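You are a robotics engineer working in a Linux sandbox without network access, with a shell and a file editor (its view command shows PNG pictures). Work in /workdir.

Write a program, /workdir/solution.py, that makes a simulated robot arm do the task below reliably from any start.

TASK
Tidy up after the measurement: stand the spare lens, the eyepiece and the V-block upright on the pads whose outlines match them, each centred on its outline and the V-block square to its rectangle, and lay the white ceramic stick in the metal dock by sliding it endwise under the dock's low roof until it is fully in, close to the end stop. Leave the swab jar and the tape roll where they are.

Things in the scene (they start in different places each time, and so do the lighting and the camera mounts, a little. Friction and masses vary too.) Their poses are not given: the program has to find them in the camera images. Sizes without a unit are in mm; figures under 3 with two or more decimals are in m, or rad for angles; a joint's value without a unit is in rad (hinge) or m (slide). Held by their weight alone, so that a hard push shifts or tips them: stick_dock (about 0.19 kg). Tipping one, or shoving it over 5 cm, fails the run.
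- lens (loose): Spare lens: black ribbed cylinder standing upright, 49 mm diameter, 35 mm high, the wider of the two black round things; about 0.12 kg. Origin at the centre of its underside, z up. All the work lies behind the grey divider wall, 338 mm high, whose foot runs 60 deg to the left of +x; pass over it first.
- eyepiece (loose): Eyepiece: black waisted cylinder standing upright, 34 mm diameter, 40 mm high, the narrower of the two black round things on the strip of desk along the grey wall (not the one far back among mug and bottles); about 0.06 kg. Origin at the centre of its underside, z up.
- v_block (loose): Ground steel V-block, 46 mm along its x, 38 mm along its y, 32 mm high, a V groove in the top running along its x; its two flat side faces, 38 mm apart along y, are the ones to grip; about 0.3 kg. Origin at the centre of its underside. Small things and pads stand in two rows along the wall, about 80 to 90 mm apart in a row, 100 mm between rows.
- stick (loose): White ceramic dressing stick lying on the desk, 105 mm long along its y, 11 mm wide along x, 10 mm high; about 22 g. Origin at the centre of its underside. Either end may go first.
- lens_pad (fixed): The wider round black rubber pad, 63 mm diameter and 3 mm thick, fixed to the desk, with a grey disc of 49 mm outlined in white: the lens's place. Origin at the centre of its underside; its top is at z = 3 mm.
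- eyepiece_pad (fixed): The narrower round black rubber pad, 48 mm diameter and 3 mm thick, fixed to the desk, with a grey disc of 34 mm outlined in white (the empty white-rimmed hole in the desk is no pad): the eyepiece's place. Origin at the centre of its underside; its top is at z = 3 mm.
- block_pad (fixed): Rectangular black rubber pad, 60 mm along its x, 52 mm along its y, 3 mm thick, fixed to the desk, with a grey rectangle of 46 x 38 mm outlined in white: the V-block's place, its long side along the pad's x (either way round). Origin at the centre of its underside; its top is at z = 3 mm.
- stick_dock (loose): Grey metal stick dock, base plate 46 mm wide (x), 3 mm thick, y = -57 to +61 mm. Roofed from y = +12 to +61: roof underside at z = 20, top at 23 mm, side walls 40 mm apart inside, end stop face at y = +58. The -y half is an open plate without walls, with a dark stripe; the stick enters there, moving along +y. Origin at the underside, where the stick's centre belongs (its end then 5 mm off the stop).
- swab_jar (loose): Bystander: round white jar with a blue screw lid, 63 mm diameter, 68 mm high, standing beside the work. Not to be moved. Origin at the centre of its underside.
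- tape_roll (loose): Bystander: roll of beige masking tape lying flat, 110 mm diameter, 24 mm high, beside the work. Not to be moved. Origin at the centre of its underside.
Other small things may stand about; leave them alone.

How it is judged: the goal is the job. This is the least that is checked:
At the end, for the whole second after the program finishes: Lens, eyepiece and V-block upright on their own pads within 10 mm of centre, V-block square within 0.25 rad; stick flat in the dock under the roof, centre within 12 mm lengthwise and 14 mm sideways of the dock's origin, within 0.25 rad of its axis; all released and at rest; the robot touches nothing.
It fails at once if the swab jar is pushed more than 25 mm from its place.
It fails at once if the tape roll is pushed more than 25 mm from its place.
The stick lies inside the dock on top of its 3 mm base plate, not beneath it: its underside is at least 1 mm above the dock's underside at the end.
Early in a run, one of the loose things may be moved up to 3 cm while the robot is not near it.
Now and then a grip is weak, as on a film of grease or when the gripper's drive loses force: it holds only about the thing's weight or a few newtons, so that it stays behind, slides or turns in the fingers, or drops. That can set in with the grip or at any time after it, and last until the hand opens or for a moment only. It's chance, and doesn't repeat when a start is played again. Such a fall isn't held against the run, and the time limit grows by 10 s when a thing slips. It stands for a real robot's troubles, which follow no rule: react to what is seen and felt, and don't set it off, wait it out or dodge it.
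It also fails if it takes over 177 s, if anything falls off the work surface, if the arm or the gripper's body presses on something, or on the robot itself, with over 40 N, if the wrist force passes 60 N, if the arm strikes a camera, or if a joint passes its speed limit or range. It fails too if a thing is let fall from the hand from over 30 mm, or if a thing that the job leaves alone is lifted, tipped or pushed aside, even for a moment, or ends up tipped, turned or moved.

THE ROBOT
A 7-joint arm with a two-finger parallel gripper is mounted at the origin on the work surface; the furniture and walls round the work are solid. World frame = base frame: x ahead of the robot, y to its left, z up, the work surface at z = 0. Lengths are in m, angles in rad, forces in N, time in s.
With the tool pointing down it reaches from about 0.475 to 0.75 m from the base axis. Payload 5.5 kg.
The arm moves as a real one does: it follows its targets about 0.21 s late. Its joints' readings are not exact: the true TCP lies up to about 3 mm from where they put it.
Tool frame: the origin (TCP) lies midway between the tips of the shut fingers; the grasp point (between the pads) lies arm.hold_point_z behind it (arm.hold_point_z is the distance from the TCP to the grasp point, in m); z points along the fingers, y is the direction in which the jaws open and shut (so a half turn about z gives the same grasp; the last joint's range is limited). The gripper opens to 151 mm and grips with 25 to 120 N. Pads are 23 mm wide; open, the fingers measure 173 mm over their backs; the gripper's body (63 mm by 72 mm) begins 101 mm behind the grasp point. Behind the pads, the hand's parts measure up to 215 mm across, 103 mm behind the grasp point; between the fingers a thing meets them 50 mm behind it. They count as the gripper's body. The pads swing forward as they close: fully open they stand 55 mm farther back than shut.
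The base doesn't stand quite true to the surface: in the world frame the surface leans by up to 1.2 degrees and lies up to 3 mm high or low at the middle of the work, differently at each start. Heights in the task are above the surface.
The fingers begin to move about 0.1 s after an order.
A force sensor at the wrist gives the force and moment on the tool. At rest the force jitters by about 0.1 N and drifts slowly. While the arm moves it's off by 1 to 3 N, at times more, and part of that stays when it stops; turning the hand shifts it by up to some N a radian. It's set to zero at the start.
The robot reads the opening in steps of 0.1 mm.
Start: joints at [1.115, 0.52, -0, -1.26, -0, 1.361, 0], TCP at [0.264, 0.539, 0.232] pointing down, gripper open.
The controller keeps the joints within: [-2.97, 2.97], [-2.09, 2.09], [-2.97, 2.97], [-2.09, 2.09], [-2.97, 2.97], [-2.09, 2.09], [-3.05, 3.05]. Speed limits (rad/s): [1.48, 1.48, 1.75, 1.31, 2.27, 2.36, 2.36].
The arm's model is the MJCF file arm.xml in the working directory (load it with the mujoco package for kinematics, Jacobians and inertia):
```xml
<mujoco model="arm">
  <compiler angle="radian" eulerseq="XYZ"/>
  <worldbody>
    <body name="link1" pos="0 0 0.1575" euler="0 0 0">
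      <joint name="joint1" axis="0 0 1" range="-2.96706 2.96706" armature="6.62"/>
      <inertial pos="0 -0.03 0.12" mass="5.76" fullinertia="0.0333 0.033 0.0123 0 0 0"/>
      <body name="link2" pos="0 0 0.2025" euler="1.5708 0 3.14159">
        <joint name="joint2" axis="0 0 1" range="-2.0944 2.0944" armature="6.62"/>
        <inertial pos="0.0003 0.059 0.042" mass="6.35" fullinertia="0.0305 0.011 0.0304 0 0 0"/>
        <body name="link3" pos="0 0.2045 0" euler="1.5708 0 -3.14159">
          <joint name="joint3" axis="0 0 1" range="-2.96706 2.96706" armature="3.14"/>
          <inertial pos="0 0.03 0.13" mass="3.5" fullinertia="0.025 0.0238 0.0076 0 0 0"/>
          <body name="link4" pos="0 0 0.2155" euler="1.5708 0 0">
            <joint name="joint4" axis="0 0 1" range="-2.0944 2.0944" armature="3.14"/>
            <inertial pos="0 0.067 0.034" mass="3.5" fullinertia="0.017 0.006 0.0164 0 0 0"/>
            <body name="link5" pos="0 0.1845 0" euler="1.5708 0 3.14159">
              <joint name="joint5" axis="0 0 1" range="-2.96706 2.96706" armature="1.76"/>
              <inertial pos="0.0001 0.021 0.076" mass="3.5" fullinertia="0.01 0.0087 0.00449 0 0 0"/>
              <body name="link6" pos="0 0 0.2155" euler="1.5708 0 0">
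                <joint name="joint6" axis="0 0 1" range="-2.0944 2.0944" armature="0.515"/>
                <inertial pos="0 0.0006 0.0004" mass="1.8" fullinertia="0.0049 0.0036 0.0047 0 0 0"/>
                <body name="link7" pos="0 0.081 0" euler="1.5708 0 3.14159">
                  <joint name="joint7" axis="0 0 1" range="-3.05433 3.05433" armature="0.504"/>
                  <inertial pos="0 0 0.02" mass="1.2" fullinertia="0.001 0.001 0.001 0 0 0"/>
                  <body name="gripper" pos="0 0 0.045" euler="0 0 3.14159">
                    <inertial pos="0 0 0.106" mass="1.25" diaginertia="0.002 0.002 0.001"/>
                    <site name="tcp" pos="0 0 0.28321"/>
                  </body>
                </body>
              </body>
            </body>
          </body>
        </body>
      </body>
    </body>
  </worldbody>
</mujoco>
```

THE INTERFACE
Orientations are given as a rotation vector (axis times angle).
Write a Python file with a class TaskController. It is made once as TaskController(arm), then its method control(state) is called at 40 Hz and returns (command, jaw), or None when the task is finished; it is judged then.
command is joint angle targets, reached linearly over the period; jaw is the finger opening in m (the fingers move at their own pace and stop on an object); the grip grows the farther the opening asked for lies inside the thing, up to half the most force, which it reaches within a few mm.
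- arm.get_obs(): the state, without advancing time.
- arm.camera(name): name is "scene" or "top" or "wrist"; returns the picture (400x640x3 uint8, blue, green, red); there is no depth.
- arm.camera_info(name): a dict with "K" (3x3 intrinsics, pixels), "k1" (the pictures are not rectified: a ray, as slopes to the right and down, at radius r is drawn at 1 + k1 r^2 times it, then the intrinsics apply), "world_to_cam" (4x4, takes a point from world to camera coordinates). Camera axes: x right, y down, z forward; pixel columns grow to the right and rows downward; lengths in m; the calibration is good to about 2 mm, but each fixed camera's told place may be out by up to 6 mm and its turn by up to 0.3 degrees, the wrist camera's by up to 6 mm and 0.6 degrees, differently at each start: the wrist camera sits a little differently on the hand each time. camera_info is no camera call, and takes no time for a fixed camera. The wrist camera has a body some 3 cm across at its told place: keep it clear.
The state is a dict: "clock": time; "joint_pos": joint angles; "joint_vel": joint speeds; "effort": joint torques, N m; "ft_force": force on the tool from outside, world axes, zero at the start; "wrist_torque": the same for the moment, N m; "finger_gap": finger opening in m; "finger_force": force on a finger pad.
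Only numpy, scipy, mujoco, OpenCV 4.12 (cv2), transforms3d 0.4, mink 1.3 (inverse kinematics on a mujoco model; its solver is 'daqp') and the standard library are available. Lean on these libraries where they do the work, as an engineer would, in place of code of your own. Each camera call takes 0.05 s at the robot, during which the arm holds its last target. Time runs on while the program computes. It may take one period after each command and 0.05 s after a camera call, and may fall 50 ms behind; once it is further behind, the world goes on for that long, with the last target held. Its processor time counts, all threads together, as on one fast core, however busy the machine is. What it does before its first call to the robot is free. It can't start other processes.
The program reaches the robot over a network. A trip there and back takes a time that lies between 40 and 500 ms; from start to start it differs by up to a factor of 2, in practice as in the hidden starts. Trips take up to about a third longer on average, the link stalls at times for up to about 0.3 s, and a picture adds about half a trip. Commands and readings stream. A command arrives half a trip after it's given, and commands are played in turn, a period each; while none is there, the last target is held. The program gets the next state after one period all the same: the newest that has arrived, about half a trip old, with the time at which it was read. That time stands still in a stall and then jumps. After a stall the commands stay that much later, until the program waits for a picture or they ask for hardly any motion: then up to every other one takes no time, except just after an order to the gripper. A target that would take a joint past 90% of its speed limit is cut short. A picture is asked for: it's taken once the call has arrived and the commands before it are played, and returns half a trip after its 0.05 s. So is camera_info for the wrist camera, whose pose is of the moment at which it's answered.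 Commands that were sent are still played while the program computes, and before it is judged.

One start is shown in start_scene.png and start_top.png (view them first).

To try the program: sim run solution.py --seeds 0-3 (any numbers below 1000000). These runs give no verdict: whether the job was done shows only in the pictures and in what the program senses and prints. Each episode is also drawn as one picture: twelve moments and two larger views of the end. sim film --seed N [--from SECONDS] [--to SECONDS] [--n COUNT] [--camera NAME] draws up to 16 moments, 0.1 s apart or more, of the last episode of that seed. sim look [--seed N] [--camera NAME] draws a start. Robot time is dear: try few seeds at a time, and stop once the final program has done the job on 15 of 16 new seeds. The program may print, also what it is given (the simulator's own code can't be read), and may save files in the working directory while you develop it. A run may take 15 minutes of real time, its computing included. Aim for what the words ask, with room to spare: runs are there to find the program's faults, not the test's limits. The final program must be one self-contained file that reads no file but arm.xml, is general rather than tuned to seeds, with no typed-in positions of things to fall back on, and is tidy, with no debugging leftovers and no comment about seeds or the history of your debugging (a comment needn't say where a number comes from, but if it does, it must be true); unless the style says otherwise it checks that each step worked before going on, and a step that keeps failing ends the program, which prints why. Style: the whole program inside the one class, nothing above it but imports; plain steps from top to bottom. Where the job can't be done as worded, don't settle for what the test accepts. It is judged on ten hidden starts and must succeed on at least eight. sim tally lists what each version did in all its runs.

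```bash
cd /workdir; ls -la; sim --help; nproc
```

View /workdir/start_scene.png

View /workdir/start_top.png

```text
total 780
drwxr-xr-x  3 agent agent   4096 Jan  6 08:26 .
drwxr-xr-x 23 root  root    4096 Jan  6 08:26 ..
-rw-r--r--  1 agent agent   2249 Jan  1  1970 arm.xml
drwxr-xr-x  2 agent agent   4096 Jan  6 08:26 pics
-rw-r--r--  1 agent agent 349218 Jan  1  1970 start_scene.png
-rw-r--r--  1 agent agent 426970 Jan  1  1970 start_top.png
usage: sim [-h] {run,look,film,tally} ...

positional arguments:
  {run,look,film,tally}

options:
  -h, --help            show this help message and exit
4
```

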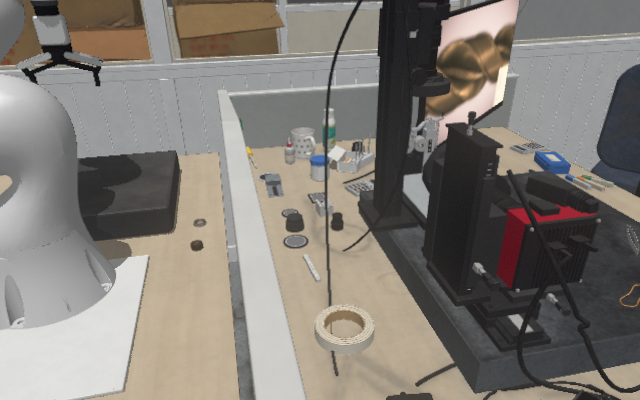

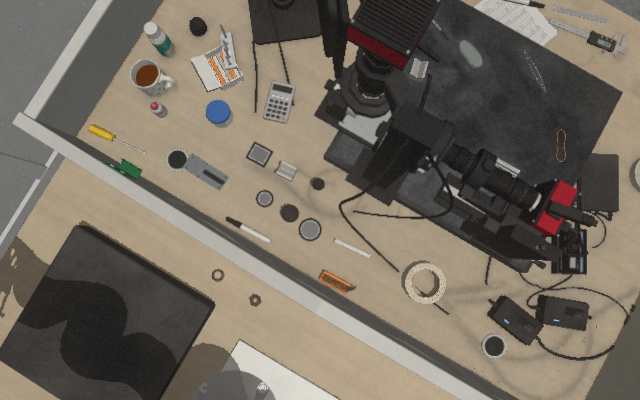

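```bash
cd /workdir; for c in run look film tally; do sim $c --help; done; ls pics; sim look --seed 1 --camera top; sim look --seed 2 --camera top; sim look --seed 1 --camera wrist; python -c "import mujoco, mink; print(mujoco.__version__)"
```

```text
usage: sim run [-h] [--seeds SEEDS] [--film] program

positional arguments:
  program

options:
  -h, --help     show this help message and exit
  --seeds SEEDS
  --film
usage: sim look [-h] [--seed SEED] [--camera CAMERA]

options:
  -h, --help       show this help message and exit
  --seed SEED
  --camera CAMERA
usage: sim film [-h] [--seed SEED] [--from START] [--to STOP] [--n N]
                [--camera CAMERA]

options:
  -h, --help       show this help message and exit
  --seed SEED
  --from START
  --to STOP
  --n N
  --camera CAMERA
usage: sim tally [-h] [program]

positional arguments:
  program

options:
  -h, --help  show this help message and exit
picture: /workdir/pics/look_1.png
picture: /workdir/pics/look_2.png
picture: /workdir/pics/look_3.png
3.10.0
```

View /workdir/pics/look_1.png

View /workdir/pics/look_2.png

View /workdir/pics/look_3.png

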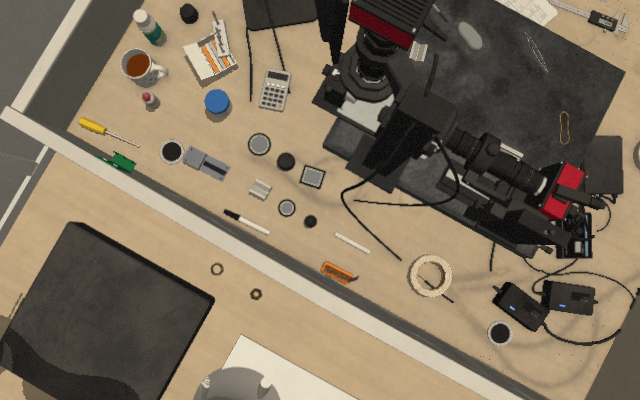

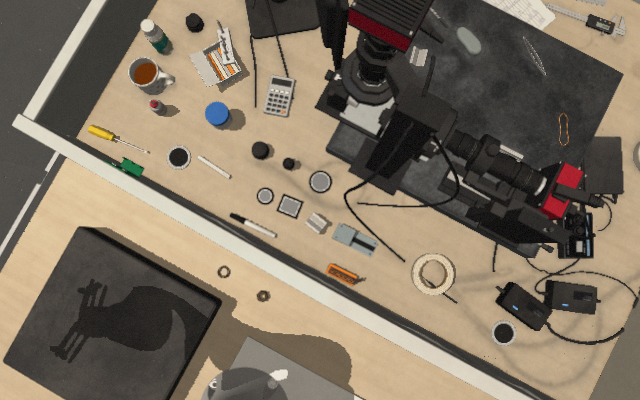

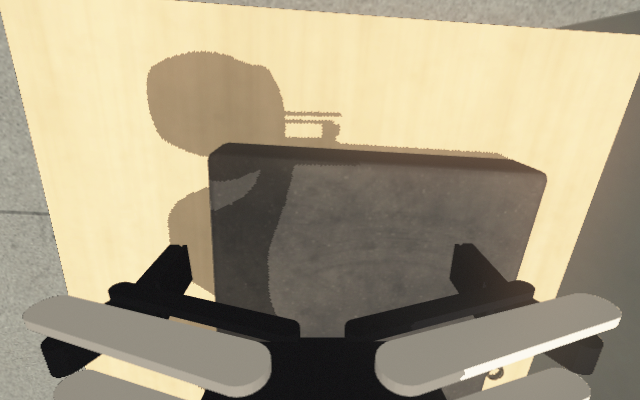

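```bash
cd /workdir; mkdir -p d; cat > probe.py <<'E'
import numpy as np, cv2, pickle, time, os
class TaskController:
    def __init__(s, arm):
        s.arm=arm
    def control(s, st):
        a=s.arm
        print(st, [x for x in dir(a) if not x.startswith('_')], a.hold_point_z)
        out={'st':st}
        for n in ('top','scene','wrist'):
            out[n]=(a.camera(n),a.camera_info(n)); print(n,out[n][1], a.get_obs()['clock'])
        k=len([f for f in os.listdir('d') if f.startswith('p')])
        pickle.dump(out,open(f'd/p{k}_{os.getpid()}_{int(time.time()*1000)%100000}.pkl','wb'))
        return None
E
sim run probe.py --seeds 0-5 > probe.log; head -70 probe.log; ls d pics
```

```text
seed 0: ran (2.67 s)
  peaks (forces smoothed over 0.04 s; joint_speed as a share of its limit): {'wrist_N': 0.05, 'joint_speed': 0.0}
  printed:
    {'clock': 0.0, 'joint_pos': array([ 1.11499393e+00,  5.20196870e-01,  1.16492517e-05, -1.26019738e+00,
           -3.54086582e-08,  1.36118376e+00,  1.16369517e-05]), 'joint_vel': array([-8.47182098e-04, -4.91607045e-04, -5.44954460e-04, -8.72543501e-05,
            3.60558173e-04,  1.75963512e-03,  1.84938336e-04]), 'effort': array([-3.23947941e-01, -5.84525674e+01, -5.89081028e-01,  2.71898155e+01,
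           -7.22003653e-01,  4.11375214e-02,  3.64283357e-03]), 'ft_force': array([0., 0., 0.]), 'wrist_torque': array([-0.00212999, -0.00137776, -0.00320384]), 'finger_force': 0.0, 'finger_gap': 0.150813} ['Unreachable', 'camera', 'camera_info', 'get_obs', 'hold_point_z'] 0.018
    top {'K': array([[504.09196688,   0.        , 319.03203558],
           [  0.        , 504.09196688, 196.02722075],
           [  0.        ,   0.        ,   1.        ]]), 'k1': -0.04251968537550567, 'world_to_cam': array([[ 0.00266357, -0.99995319, -0.00930163, -0.20084112],
           [-0.99505846, -0.00172707, -0.09927576,  0.58437796],
           [ 0.09925505,  0.00952009, -0.99501648,  1.29790052],
           [ 0.        ,  0.        ,  0.        ,  1.        ]])} 0.2667
    scene {'K': array([[460.363397  ,   0.        , 320.04084134],
           [  0.        , 460.363397  , 210.12173564],
           [  0.        ,   0.        ,   1.        ]]), 'k1': 0.0319210739425758, 'world_to_cam': array([[ 0.72614028, -0.68654563, -0.03708619, -0.56211079],
           [-0.35268951, -0.32564217, -0.87724984,  0.15578159],
           [ 0.59019522,  0.65008636, -0.47859935,  1.00886713],
           [ 0.        ,  0.        ,  0.        ,  1.        ]])} 0.65
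    wrist {'K': array([[332.72669934,   0.        , 318.92773701],
           [  0.        , 332.72669934, 202.28888088],
           [  0.        ,   0.        ,   1.        ]]), 'k1': 0.008219647040754712, 'world_to_cam': array([[ 8.97729306e-01, -4.40546551e-01,  9.11102718e-04,
             5.56652906e-03],
           [-4.11342811e-01, -8.37474972e-01,  3.59767653e-01,
             4.87296586e-01],
           [-1.57731373e-01, -3.23348741e-01, -9.33041481e-01,
             6.75598276e-01],
           [ 0.00000000e+00,  0.00000000e+00,  0.00000000e+00,
             1.00000000e+00]])} 1.2583
seed 1: ran (2.65 s)
  peaks (forces smoothed over 0.04 s; joint_speed as a share of its limit): {'wrist_N': 0.03, 'joint_speed': 0.0}
  printed:
    {'clock': 0.0, 'joint_pos': array([ 1.11500122e+00,  5.20203633e-01,  1.51269541e-06, -1.26020488e+00,
            2.12048026e-06,  1.36120353e+00, -3.02231938e-06]), 'joint_vel': array([-0.00065657,  0.00038022,  0.00073977,  0.00102013,  0.00054566,
            0.00087414,  0.00035201]), 'effort': array([-8.59071048e-01, -5.76543367e+01, -8.36197159e-01,  2.73692916e+01,
           -7.56363560e-01, -2.78182043e-02,  3.57669659e-03]), 'ft_force': array([0., 0., 0.]), 'wrist_torque': array([ 0.00316158, -0.00723356,  0.00214012]), 'finger_force': 0.0, 'finger_gap': 0.150813} ['Unreachable', 'camera', 'camera_info', 'get_obs', 'hold_point_z'] 0.018
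    top {'K': array([[504.09196688,   0.        , 319.03203558],
           [  0.        , 504.09196688, 196.02722075],
           [  0.        ,   0.        ,   1.        ]]), 'k1': -0.04251968537550567, 'world_to_cam': array([[-0.01916793, -0.99979449,  0.0066004 , -0.20611546],
           [-0.99810069,  0.01874805, -0.05868157,  0.55643552],
           [ 0.05854577, -0.00771266, -0.99825493,  1.31021019],
           [ 0.        ,  0.        ,  0.        ,  1.        ]])} 0.2667
    scene {'K': array([[460.363397  ,   0.        , 320.04084134],
           [  0.        , 460.363397  , 210.12173564],
           [  0.        ,   0.        ,   1.        ]]), 'k1': 0.0319210739425758, 'world_to_cam': array([[ 0.73019558, -0.68307798, -0.01479492, -0.57265103],
           [-0.3470206 , -0.35213044, -0.86924154,  0.16132821],
           [ 0.58855002,  0.63985047, -0.49416622,  0.98603332],
           [ 0.        ,  0.        ,  0.        ,  1.        ]])} 0.6083
    wrist {'K': array([[332.72669934,   0.        , 318.92773701],
           [  0.        , 332.72669934, 202.28888088],
           [  0.        ,   0.        ,   1.        ]]), 'k1': 0.008219647040754712, 'world_to_cam': array([[ 8.97729208e-01, -4.40546751e-01,  9.10960390e-04,
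             5.56818840e-03],
           [-4.11342944e-01, -8.37474888e-01,  3.59767695e-01,
             4.87295495e-01],
           [-1.57731583e-01, -3.23348685e-01, -9.33041465e-01,
             6.75602962e-01],
           [ 0.00000000e+00,  0.00000000e+00,  0.00000000e+00,
             1.00000000e+00]])} 1.25
seed 2: ran (2.57 s)
  peaks (forces smoothed over 0.04 s; joint_speed as a share of its limit): {'wrist_N': 0.02, 'joint_speed': 0.0}
  printed:
    {'clock': 0.0, 'joint_pos': array([ 1.11501141e+00,  5.20203934e-01,  6.22285529e-06, -1.26019810e+00,
           -6.02515931e-06,  1.36120953e+00,  1.80895274e-06]), 'joint_vel': array([ 4.23788460e-04,  2.60942176e-04,  4.66098871e-04, -7.85845774e-04,
            5.60286105e-04, -3.90897013e-05,  7.42316507e-05]), 'effort': array([-1.95617472e-01, -5.86313175e+01, -5.34101148e-01,  2.71459540e+01,
           -7.12473783e-01,  5.77592625e-02, -6.03954629e-04]), 'ft_force': array([0., 0., 0.]), 'wrist_torque': array([ 0.00079623,  0.004154  , -0.00226243]), 'finger_force': 0.0, 'finger_gap': 0.150813} ['Unreachable', 'camera', 'camera_info', 'get_obs', 'hold_point_z'] 0.018
    top {'K': array([[504.09196688,   0.        , 319.03203558],
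           [  0.        , 504.09196688, 196.02722075],
           [  0.        ,   0.        ,   1.        ]]), 'k1': -0.04251968537550567, 'world_to_cam': array([[-0.02929676, -0.99937826, -0.01961626, -0.19469061],
           [-0.99455901,  0.03110698, -0.09942194,  0.57489904],
           [ 0.09997033,  0.01659679, -0.99485199,  1.32138616],
d:
p0_969_63176.pkl
p1_968_63344.pkl
p2_970_63594.pkl
p3_967_64010.pkl
p4_1002_69190.pkl
p5_999_69483.pkl

pics:
look_1.png
look_2.png
look_3.png
```

```bash
cd /workdir; cat > u.py <<'E'
import numpy as np, cv2, pickle, glob, mujoco
np.set_printoptions(precision=4,suppress=True,linewidth=150)
U=np.array([.5,np.sqrt(3)/2,0]);V=np.array([np.sqrt(3)/2,-.5,0])
def proj(info,P):
    T=info['world_to_cam'];c=P@T[:3,:3].T+T[:3,3];s=c[...,:2]/c[...,2:]
    s=s*(1+info['k1']*(s**2).sum(-1,keepdims=True));K=info['K']
    return s*[K[0,0],K[1,1]]+K[:2,2]
def ray(info,px):
    K=info['K'];d=(np.array(px,float)-K[:2,2])/K[0,0];s=d.copy()
    for _ in range(8): s=d/(1+info['k1']*(s@s))
    T=np.linalg.inv(info['world_to_cam']);return T[:3,3],T[:3,:3]@np.r_[s,1]
def uvz(p): return np.array([p@U,p@V,p[2]])
def ortho(img,info,z=0,u0=.6,u1=-.45,v1=.9,v0=.25,res=.001):
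    u=np.arange(u0,u1,-res);v=np.arange(v1,v0,-res)
    P=u[None,:,None]*U+v[:,None,None]*V+[0,0,z]
    m=proj(info,P).astype(np.float32)
    o=cv2.remap(img,m[...,0],m[...,1],cv2.INTER_CUBIC)
    return o
def grid(o,u0=.6,u1=-.45,v1=.9,v0=.25,res=.001):
    o=o.copy()
    for u in np.arange(-1,1,.1):
        x=int(round((u0-u)/res));cv2.line(o,(x,0),(x,12),(0,0,255));cv2.putText(o,'%.1f'%u,(x,24),0,.4,(0,0,255))
    for v in np.arange(0,1,.1):
        y=int(round((v1-v)/res));cv2.line(o,(0,y),(12,y),(0,0,255));cv2.putText(o,'%.1f'%v,(14,y),0,.4,(0,0,255))
    return o
def tri(i1,p1,i2,p2):
    a,b=ray(i1,p1);c,d=ray(i2,p2);t=np.linalg.lstsq(np.c_[b,-d],c-a,rcond=None)[0]
    return uvz((a+t[0]*b+c+t[1]*d)/2),np.linalg.norm(a+t[0]*b-c-t[1]*d)
E
cat > a1.py <<'E'
from u import *
fs=sorted(glob.glob('d/p*'));os=[]
for f in fs:
    d=pickle.load(open(f,'rb'));os.append(grid(ortho(*d['top'],v1=.8,v0=.35),v1=.8,v0=.35))
    print(f,[uvz(np.linalg.inv(d[n][1]['world_to_cam'])[:3,3]) for n in ('top','scene')])
    m=mujoco.MjModel.from_xml_path('arm.xml');D=mujoco.MjData(m);D.qpos[:]=d['st']['joint_pos'];mujoco.mj_kinematics(m,D)
    T=np.eye(4);T[:3,:3]=D.site_xmat[0].reshape(3,3);T[:3,3]=D.site_xpos[0]
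print(T);print(np.linalg.inv(T)@np.linalg.inv(d['wrist'][1]['world_to_cam']))
cv2.imwrite('o1.png',np.vstack(os[:3]));cv2.imwrite('o2.png',np.vstack(os[3:]))
d=pickle.load(open(fs[0],'rb'))
cv2.imwrite('s.png',cv2.resize(d['scene'][0],None,fx=2.5,fy=2.5,interpolation=cv2.INTER_CUBIC))
cv2.imwrite('t.png',cv2.resize(d['top'][0],None,fx=2.5,fy=2.5,interpolation=cv2.INTER_CUBIC))
E
python a1.py; grep -E "^    (top|scene|wrist)" probe.log | cut -c1-100 | head -3; grep -E "\]\]\)\} " probe.log | awk '{print $NF}' | xargs
```

View /workdir/o1.png

View /workdir/o2.png

View /workdir/s.png

View /workdir/t.png

```text
d/p0_969_63176.pkl [array([0.014 , 0.493 , 1.3679]), array([-0.9297,  0.3759,  0.5991])]
d/p1_968_63344.pkl [array([0.0586, 0.5143, 1.3419]), array([-0.889 ,  0.3907,  0.619 ])]
d/p2_970_63594.pkl [array([0.0198, 0.4816, 1.359 ]), array([-0.9155,  0.3673,  0.5964])]
d/p3_967_64010.pkl [array([0.0428, 0.4986, 1.3476]), array([-0.9244,  0.3809,  0.5987])]
d/p4_1002_69190.pkl [array([0.0131, 0.4886, 1.366 ]), array([-0.9001,  0.3749,  0.5922])]
d/p5_999_69483.pkl [array([0.0577, 0.5099, 1.3411]), array([-0.8881,  0.3815,  0.6424])]
[[ 0.4402  0.8979 -0.      0.2641]
 [ 0.8979 -0.4402 -0.      0.5388]
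 [-0.     -0.     -1.      0.232 ]
 [ 0.      0.      0.      1.    ]]
[[-0.0004 -0.933  -0.3598  0.0977]
 [ 1.     -0.0007  0.0007 -0.0057]
 [-0.0009 -0.3598  0.933  -0.223 ]
 [ 0.      0.      0.      1.    ]]
    top {'K': array([[504.09196688,   0.        , 319.03203558],
    scene {'K': array([[460.363397  ,   0.        , 320.04084134],
    wrist {'K': array([[332.72669934,   0.        , 318.92773701],
0.2667 0.65 1.2583 0.2667 0.6083 1.25 0.2417 0.6083 1.1667 0.25 0.6167 1.2083 0.325 0.825 1.625 0.2833 0.6833 1.325
```

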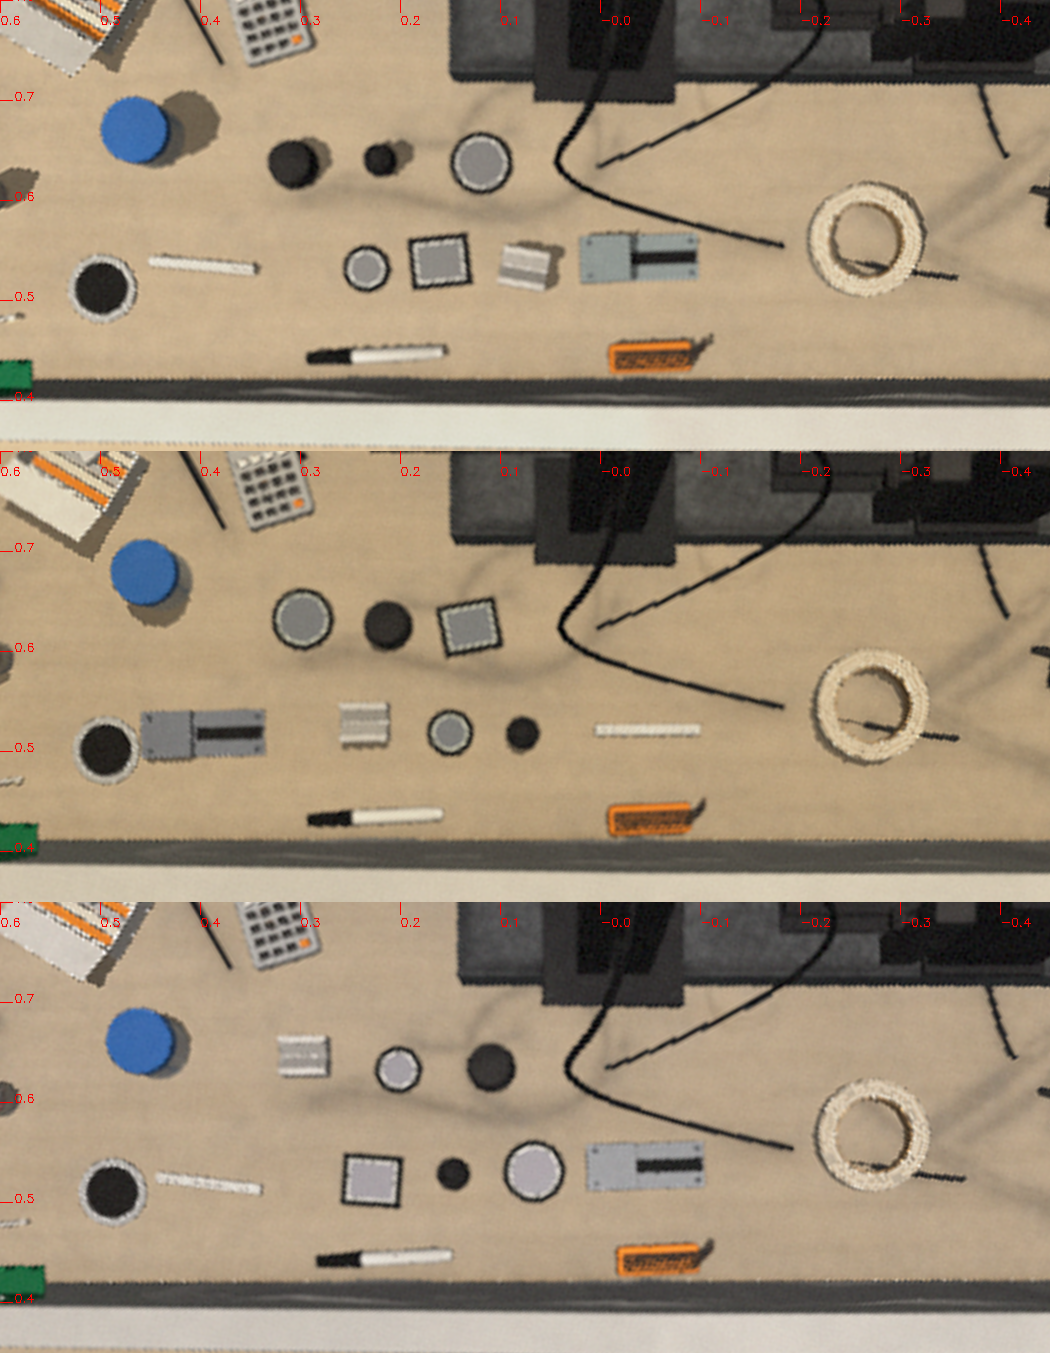

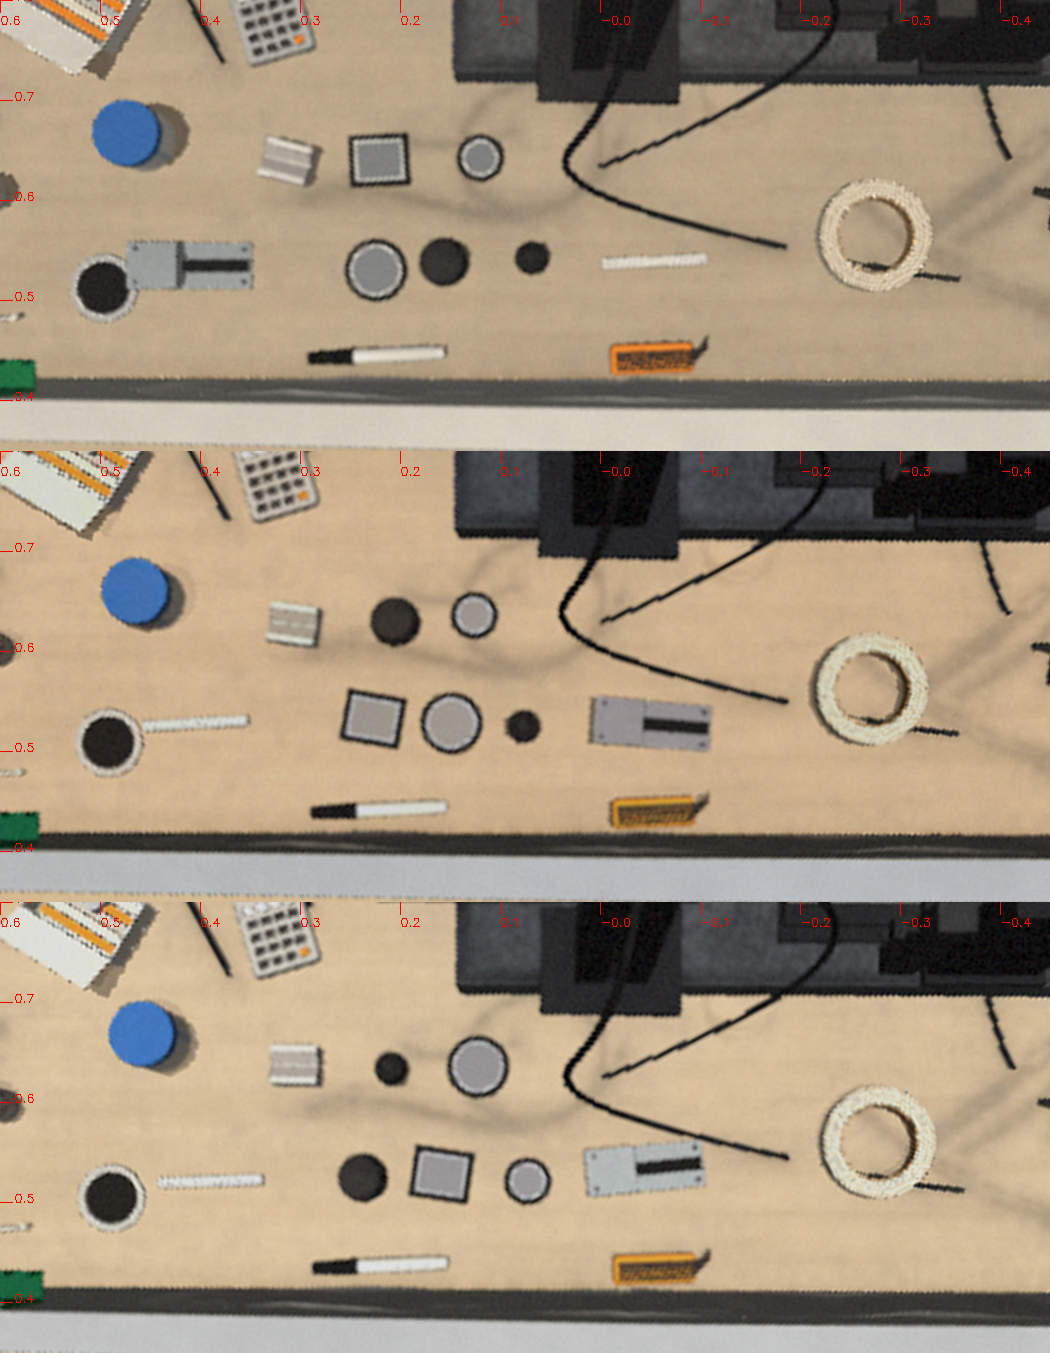

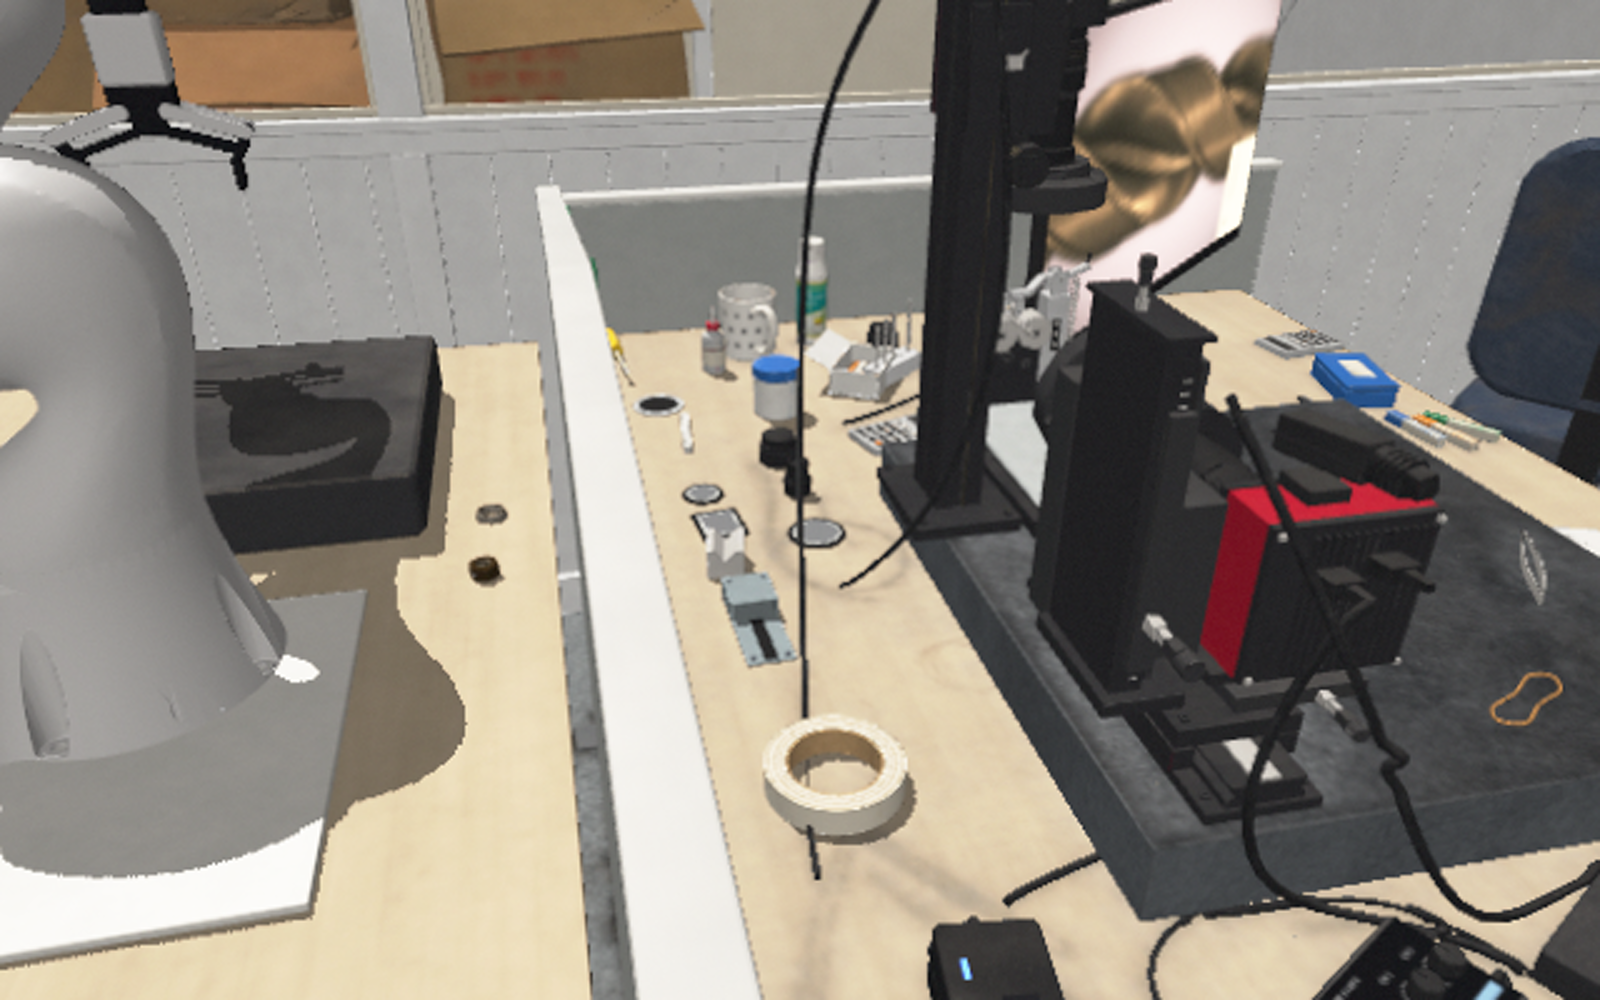

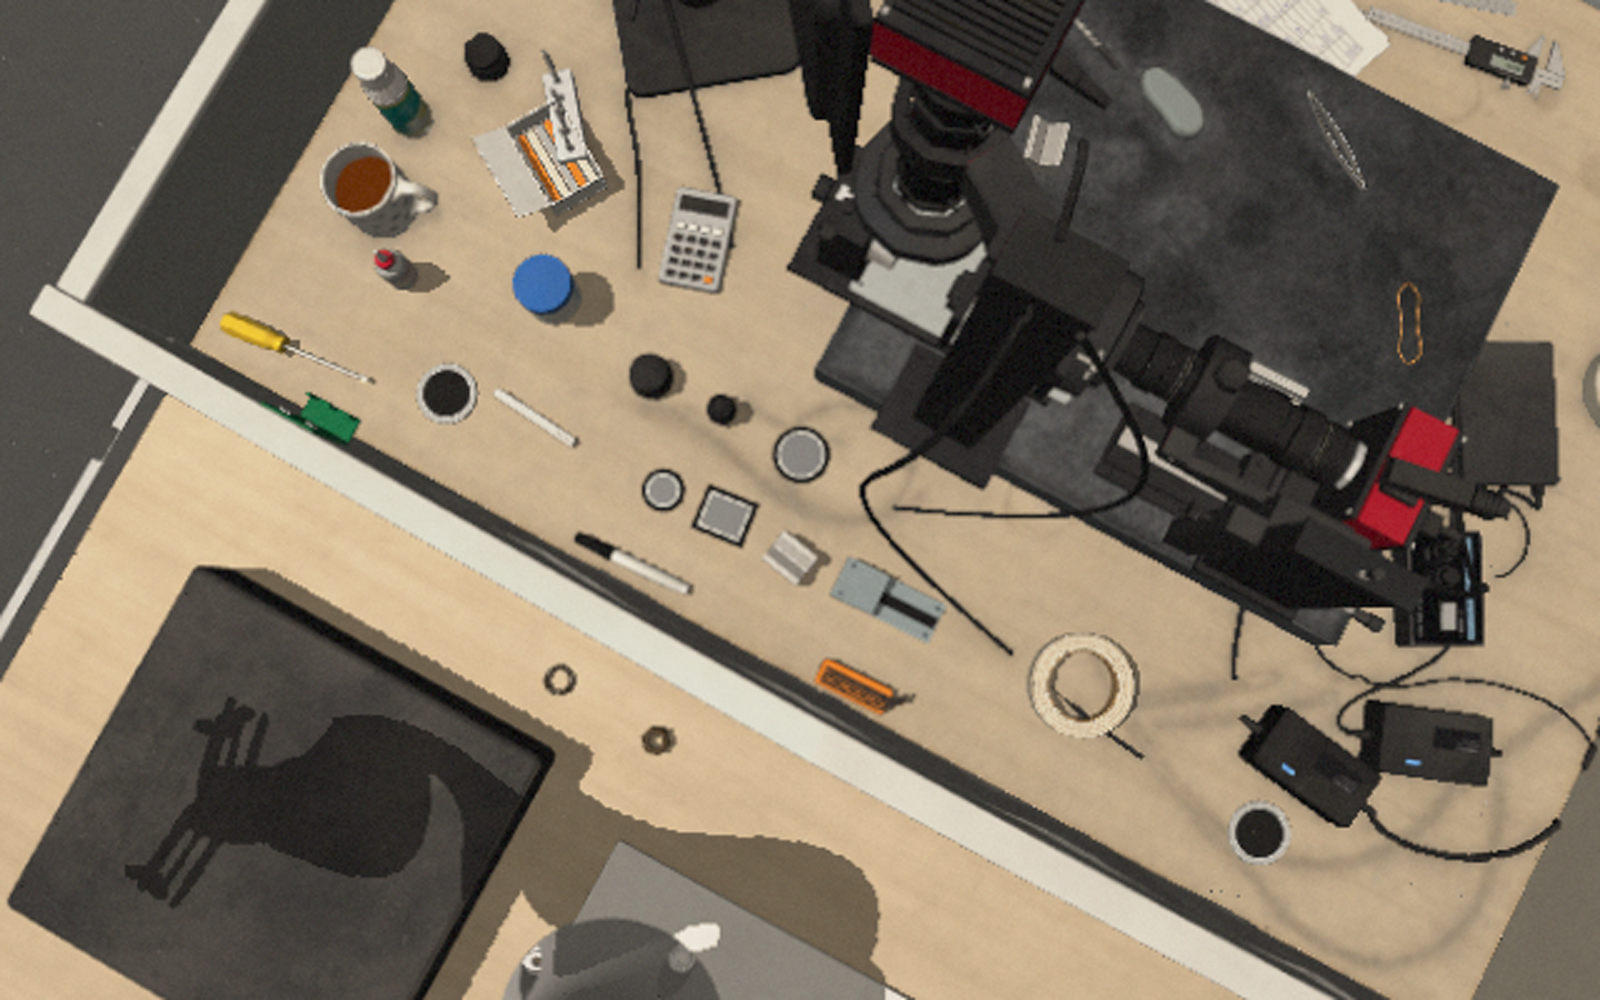

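```bash
cd /workdir; cat > a2.py <<'E'
from u import *
d=pickle.load(open(sorted(glob.glob('d/p*'))[0],'rb'));it=d['top'][1];isc=d['scene'][1]
f=lambda p:(np.array(p)+.5)/2.5-.5
sc=np.array([(806,715),(803,600),(801,450),(803,300),(812,180),(830,100),(855,40),(878,0)],float)
sc=np.vstack([np.linspace(a,b,30) for a,b in zip(sc,sc[1:])])
for p in [(1012,653),(970,615),(930,577),(895,540),(872,512),(863,490),(880,472),(915,455)]:
    print(p,min((tri(it,f(p),isc,f(s)) for s in sc),key=lambda r:r[1]))
print('wall end',tri(it,f((50,285)),isc,f((558,186))),tri(it,f((30,313)),isc,f((538,187))))
print('col base',tri(it,f((985,487)),isc,f((912,533))))
print('plate',tri(it,f((816,372)),isc,f((879,468))))
for z in (0,.03,.06):
  for p in [(945,445),(912,410),(980,440)]:
    a,b=ray(it,f(p));print(z,uvz(a+b*(z-a[2])/b[2]))
E
python a2.py
```

```text
(1012, 653) (array([-0.165 ,  0.5492,  0.1269]), np.float64(8.919777411909938e-05))
(970, 615) (array([-0.1092,  0.5612,  0.1525]), np.float64(0.00012144877397263161))
(930, 577) (array([-0.0563,  0.5728,  0.1887]), np.float64(2.9631161965555444e-05))
(895, 540) (array([-0.0104,  0.5842,  0.2361]), np.float64(0.00021424734745401333))
(872, 512) (array([0.0194, 0.592 , 0.2864]), np.float64(6.994690549940117e-05))
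(863, 490) (array([0.0341, 0.5996, 0.3407]), np.float64(0.0002603075163274604))
(880, 472) (array([0.0276, 0.6093, 0.421 ]), np.float64(3.3692118041496874e-05))
(915, 455) (array([0.0106, 0.6243, 0.4809]), np.float64(7.072152419381516e-05))
wall end (array([0.8081, 0.4142, 0.2299]), np.float64(0.010385222193766724)) (array([0.8114, 0.3839, 0.2293]), np.float64(0.006365841930494889))
col base (array([-0.0669,  0.6794,  0.0959]), np.float64(0.013269316833811403))
plate (array([0.1432, 0.7099, 0.0586]), np.float64(0.011770622299426001))
0 [-0.015   0.7208  0.    ]
0 [0.0349 0.738  0.    ]
0 [-0.0461  0.7437  0.    ]
0.03 [-0.0143  0.7158  0.03  ]
0.03 [0.0344 0.7326 0.03  ]
0.03 [-0.0448  0.7382  0.03  ]
0.06 [-0.0137  0.7108  0.06  ]
0.06 [0.034  0.7273 0.06  ]
0.06 [-0.0435  0.7327  0.06  ]
```

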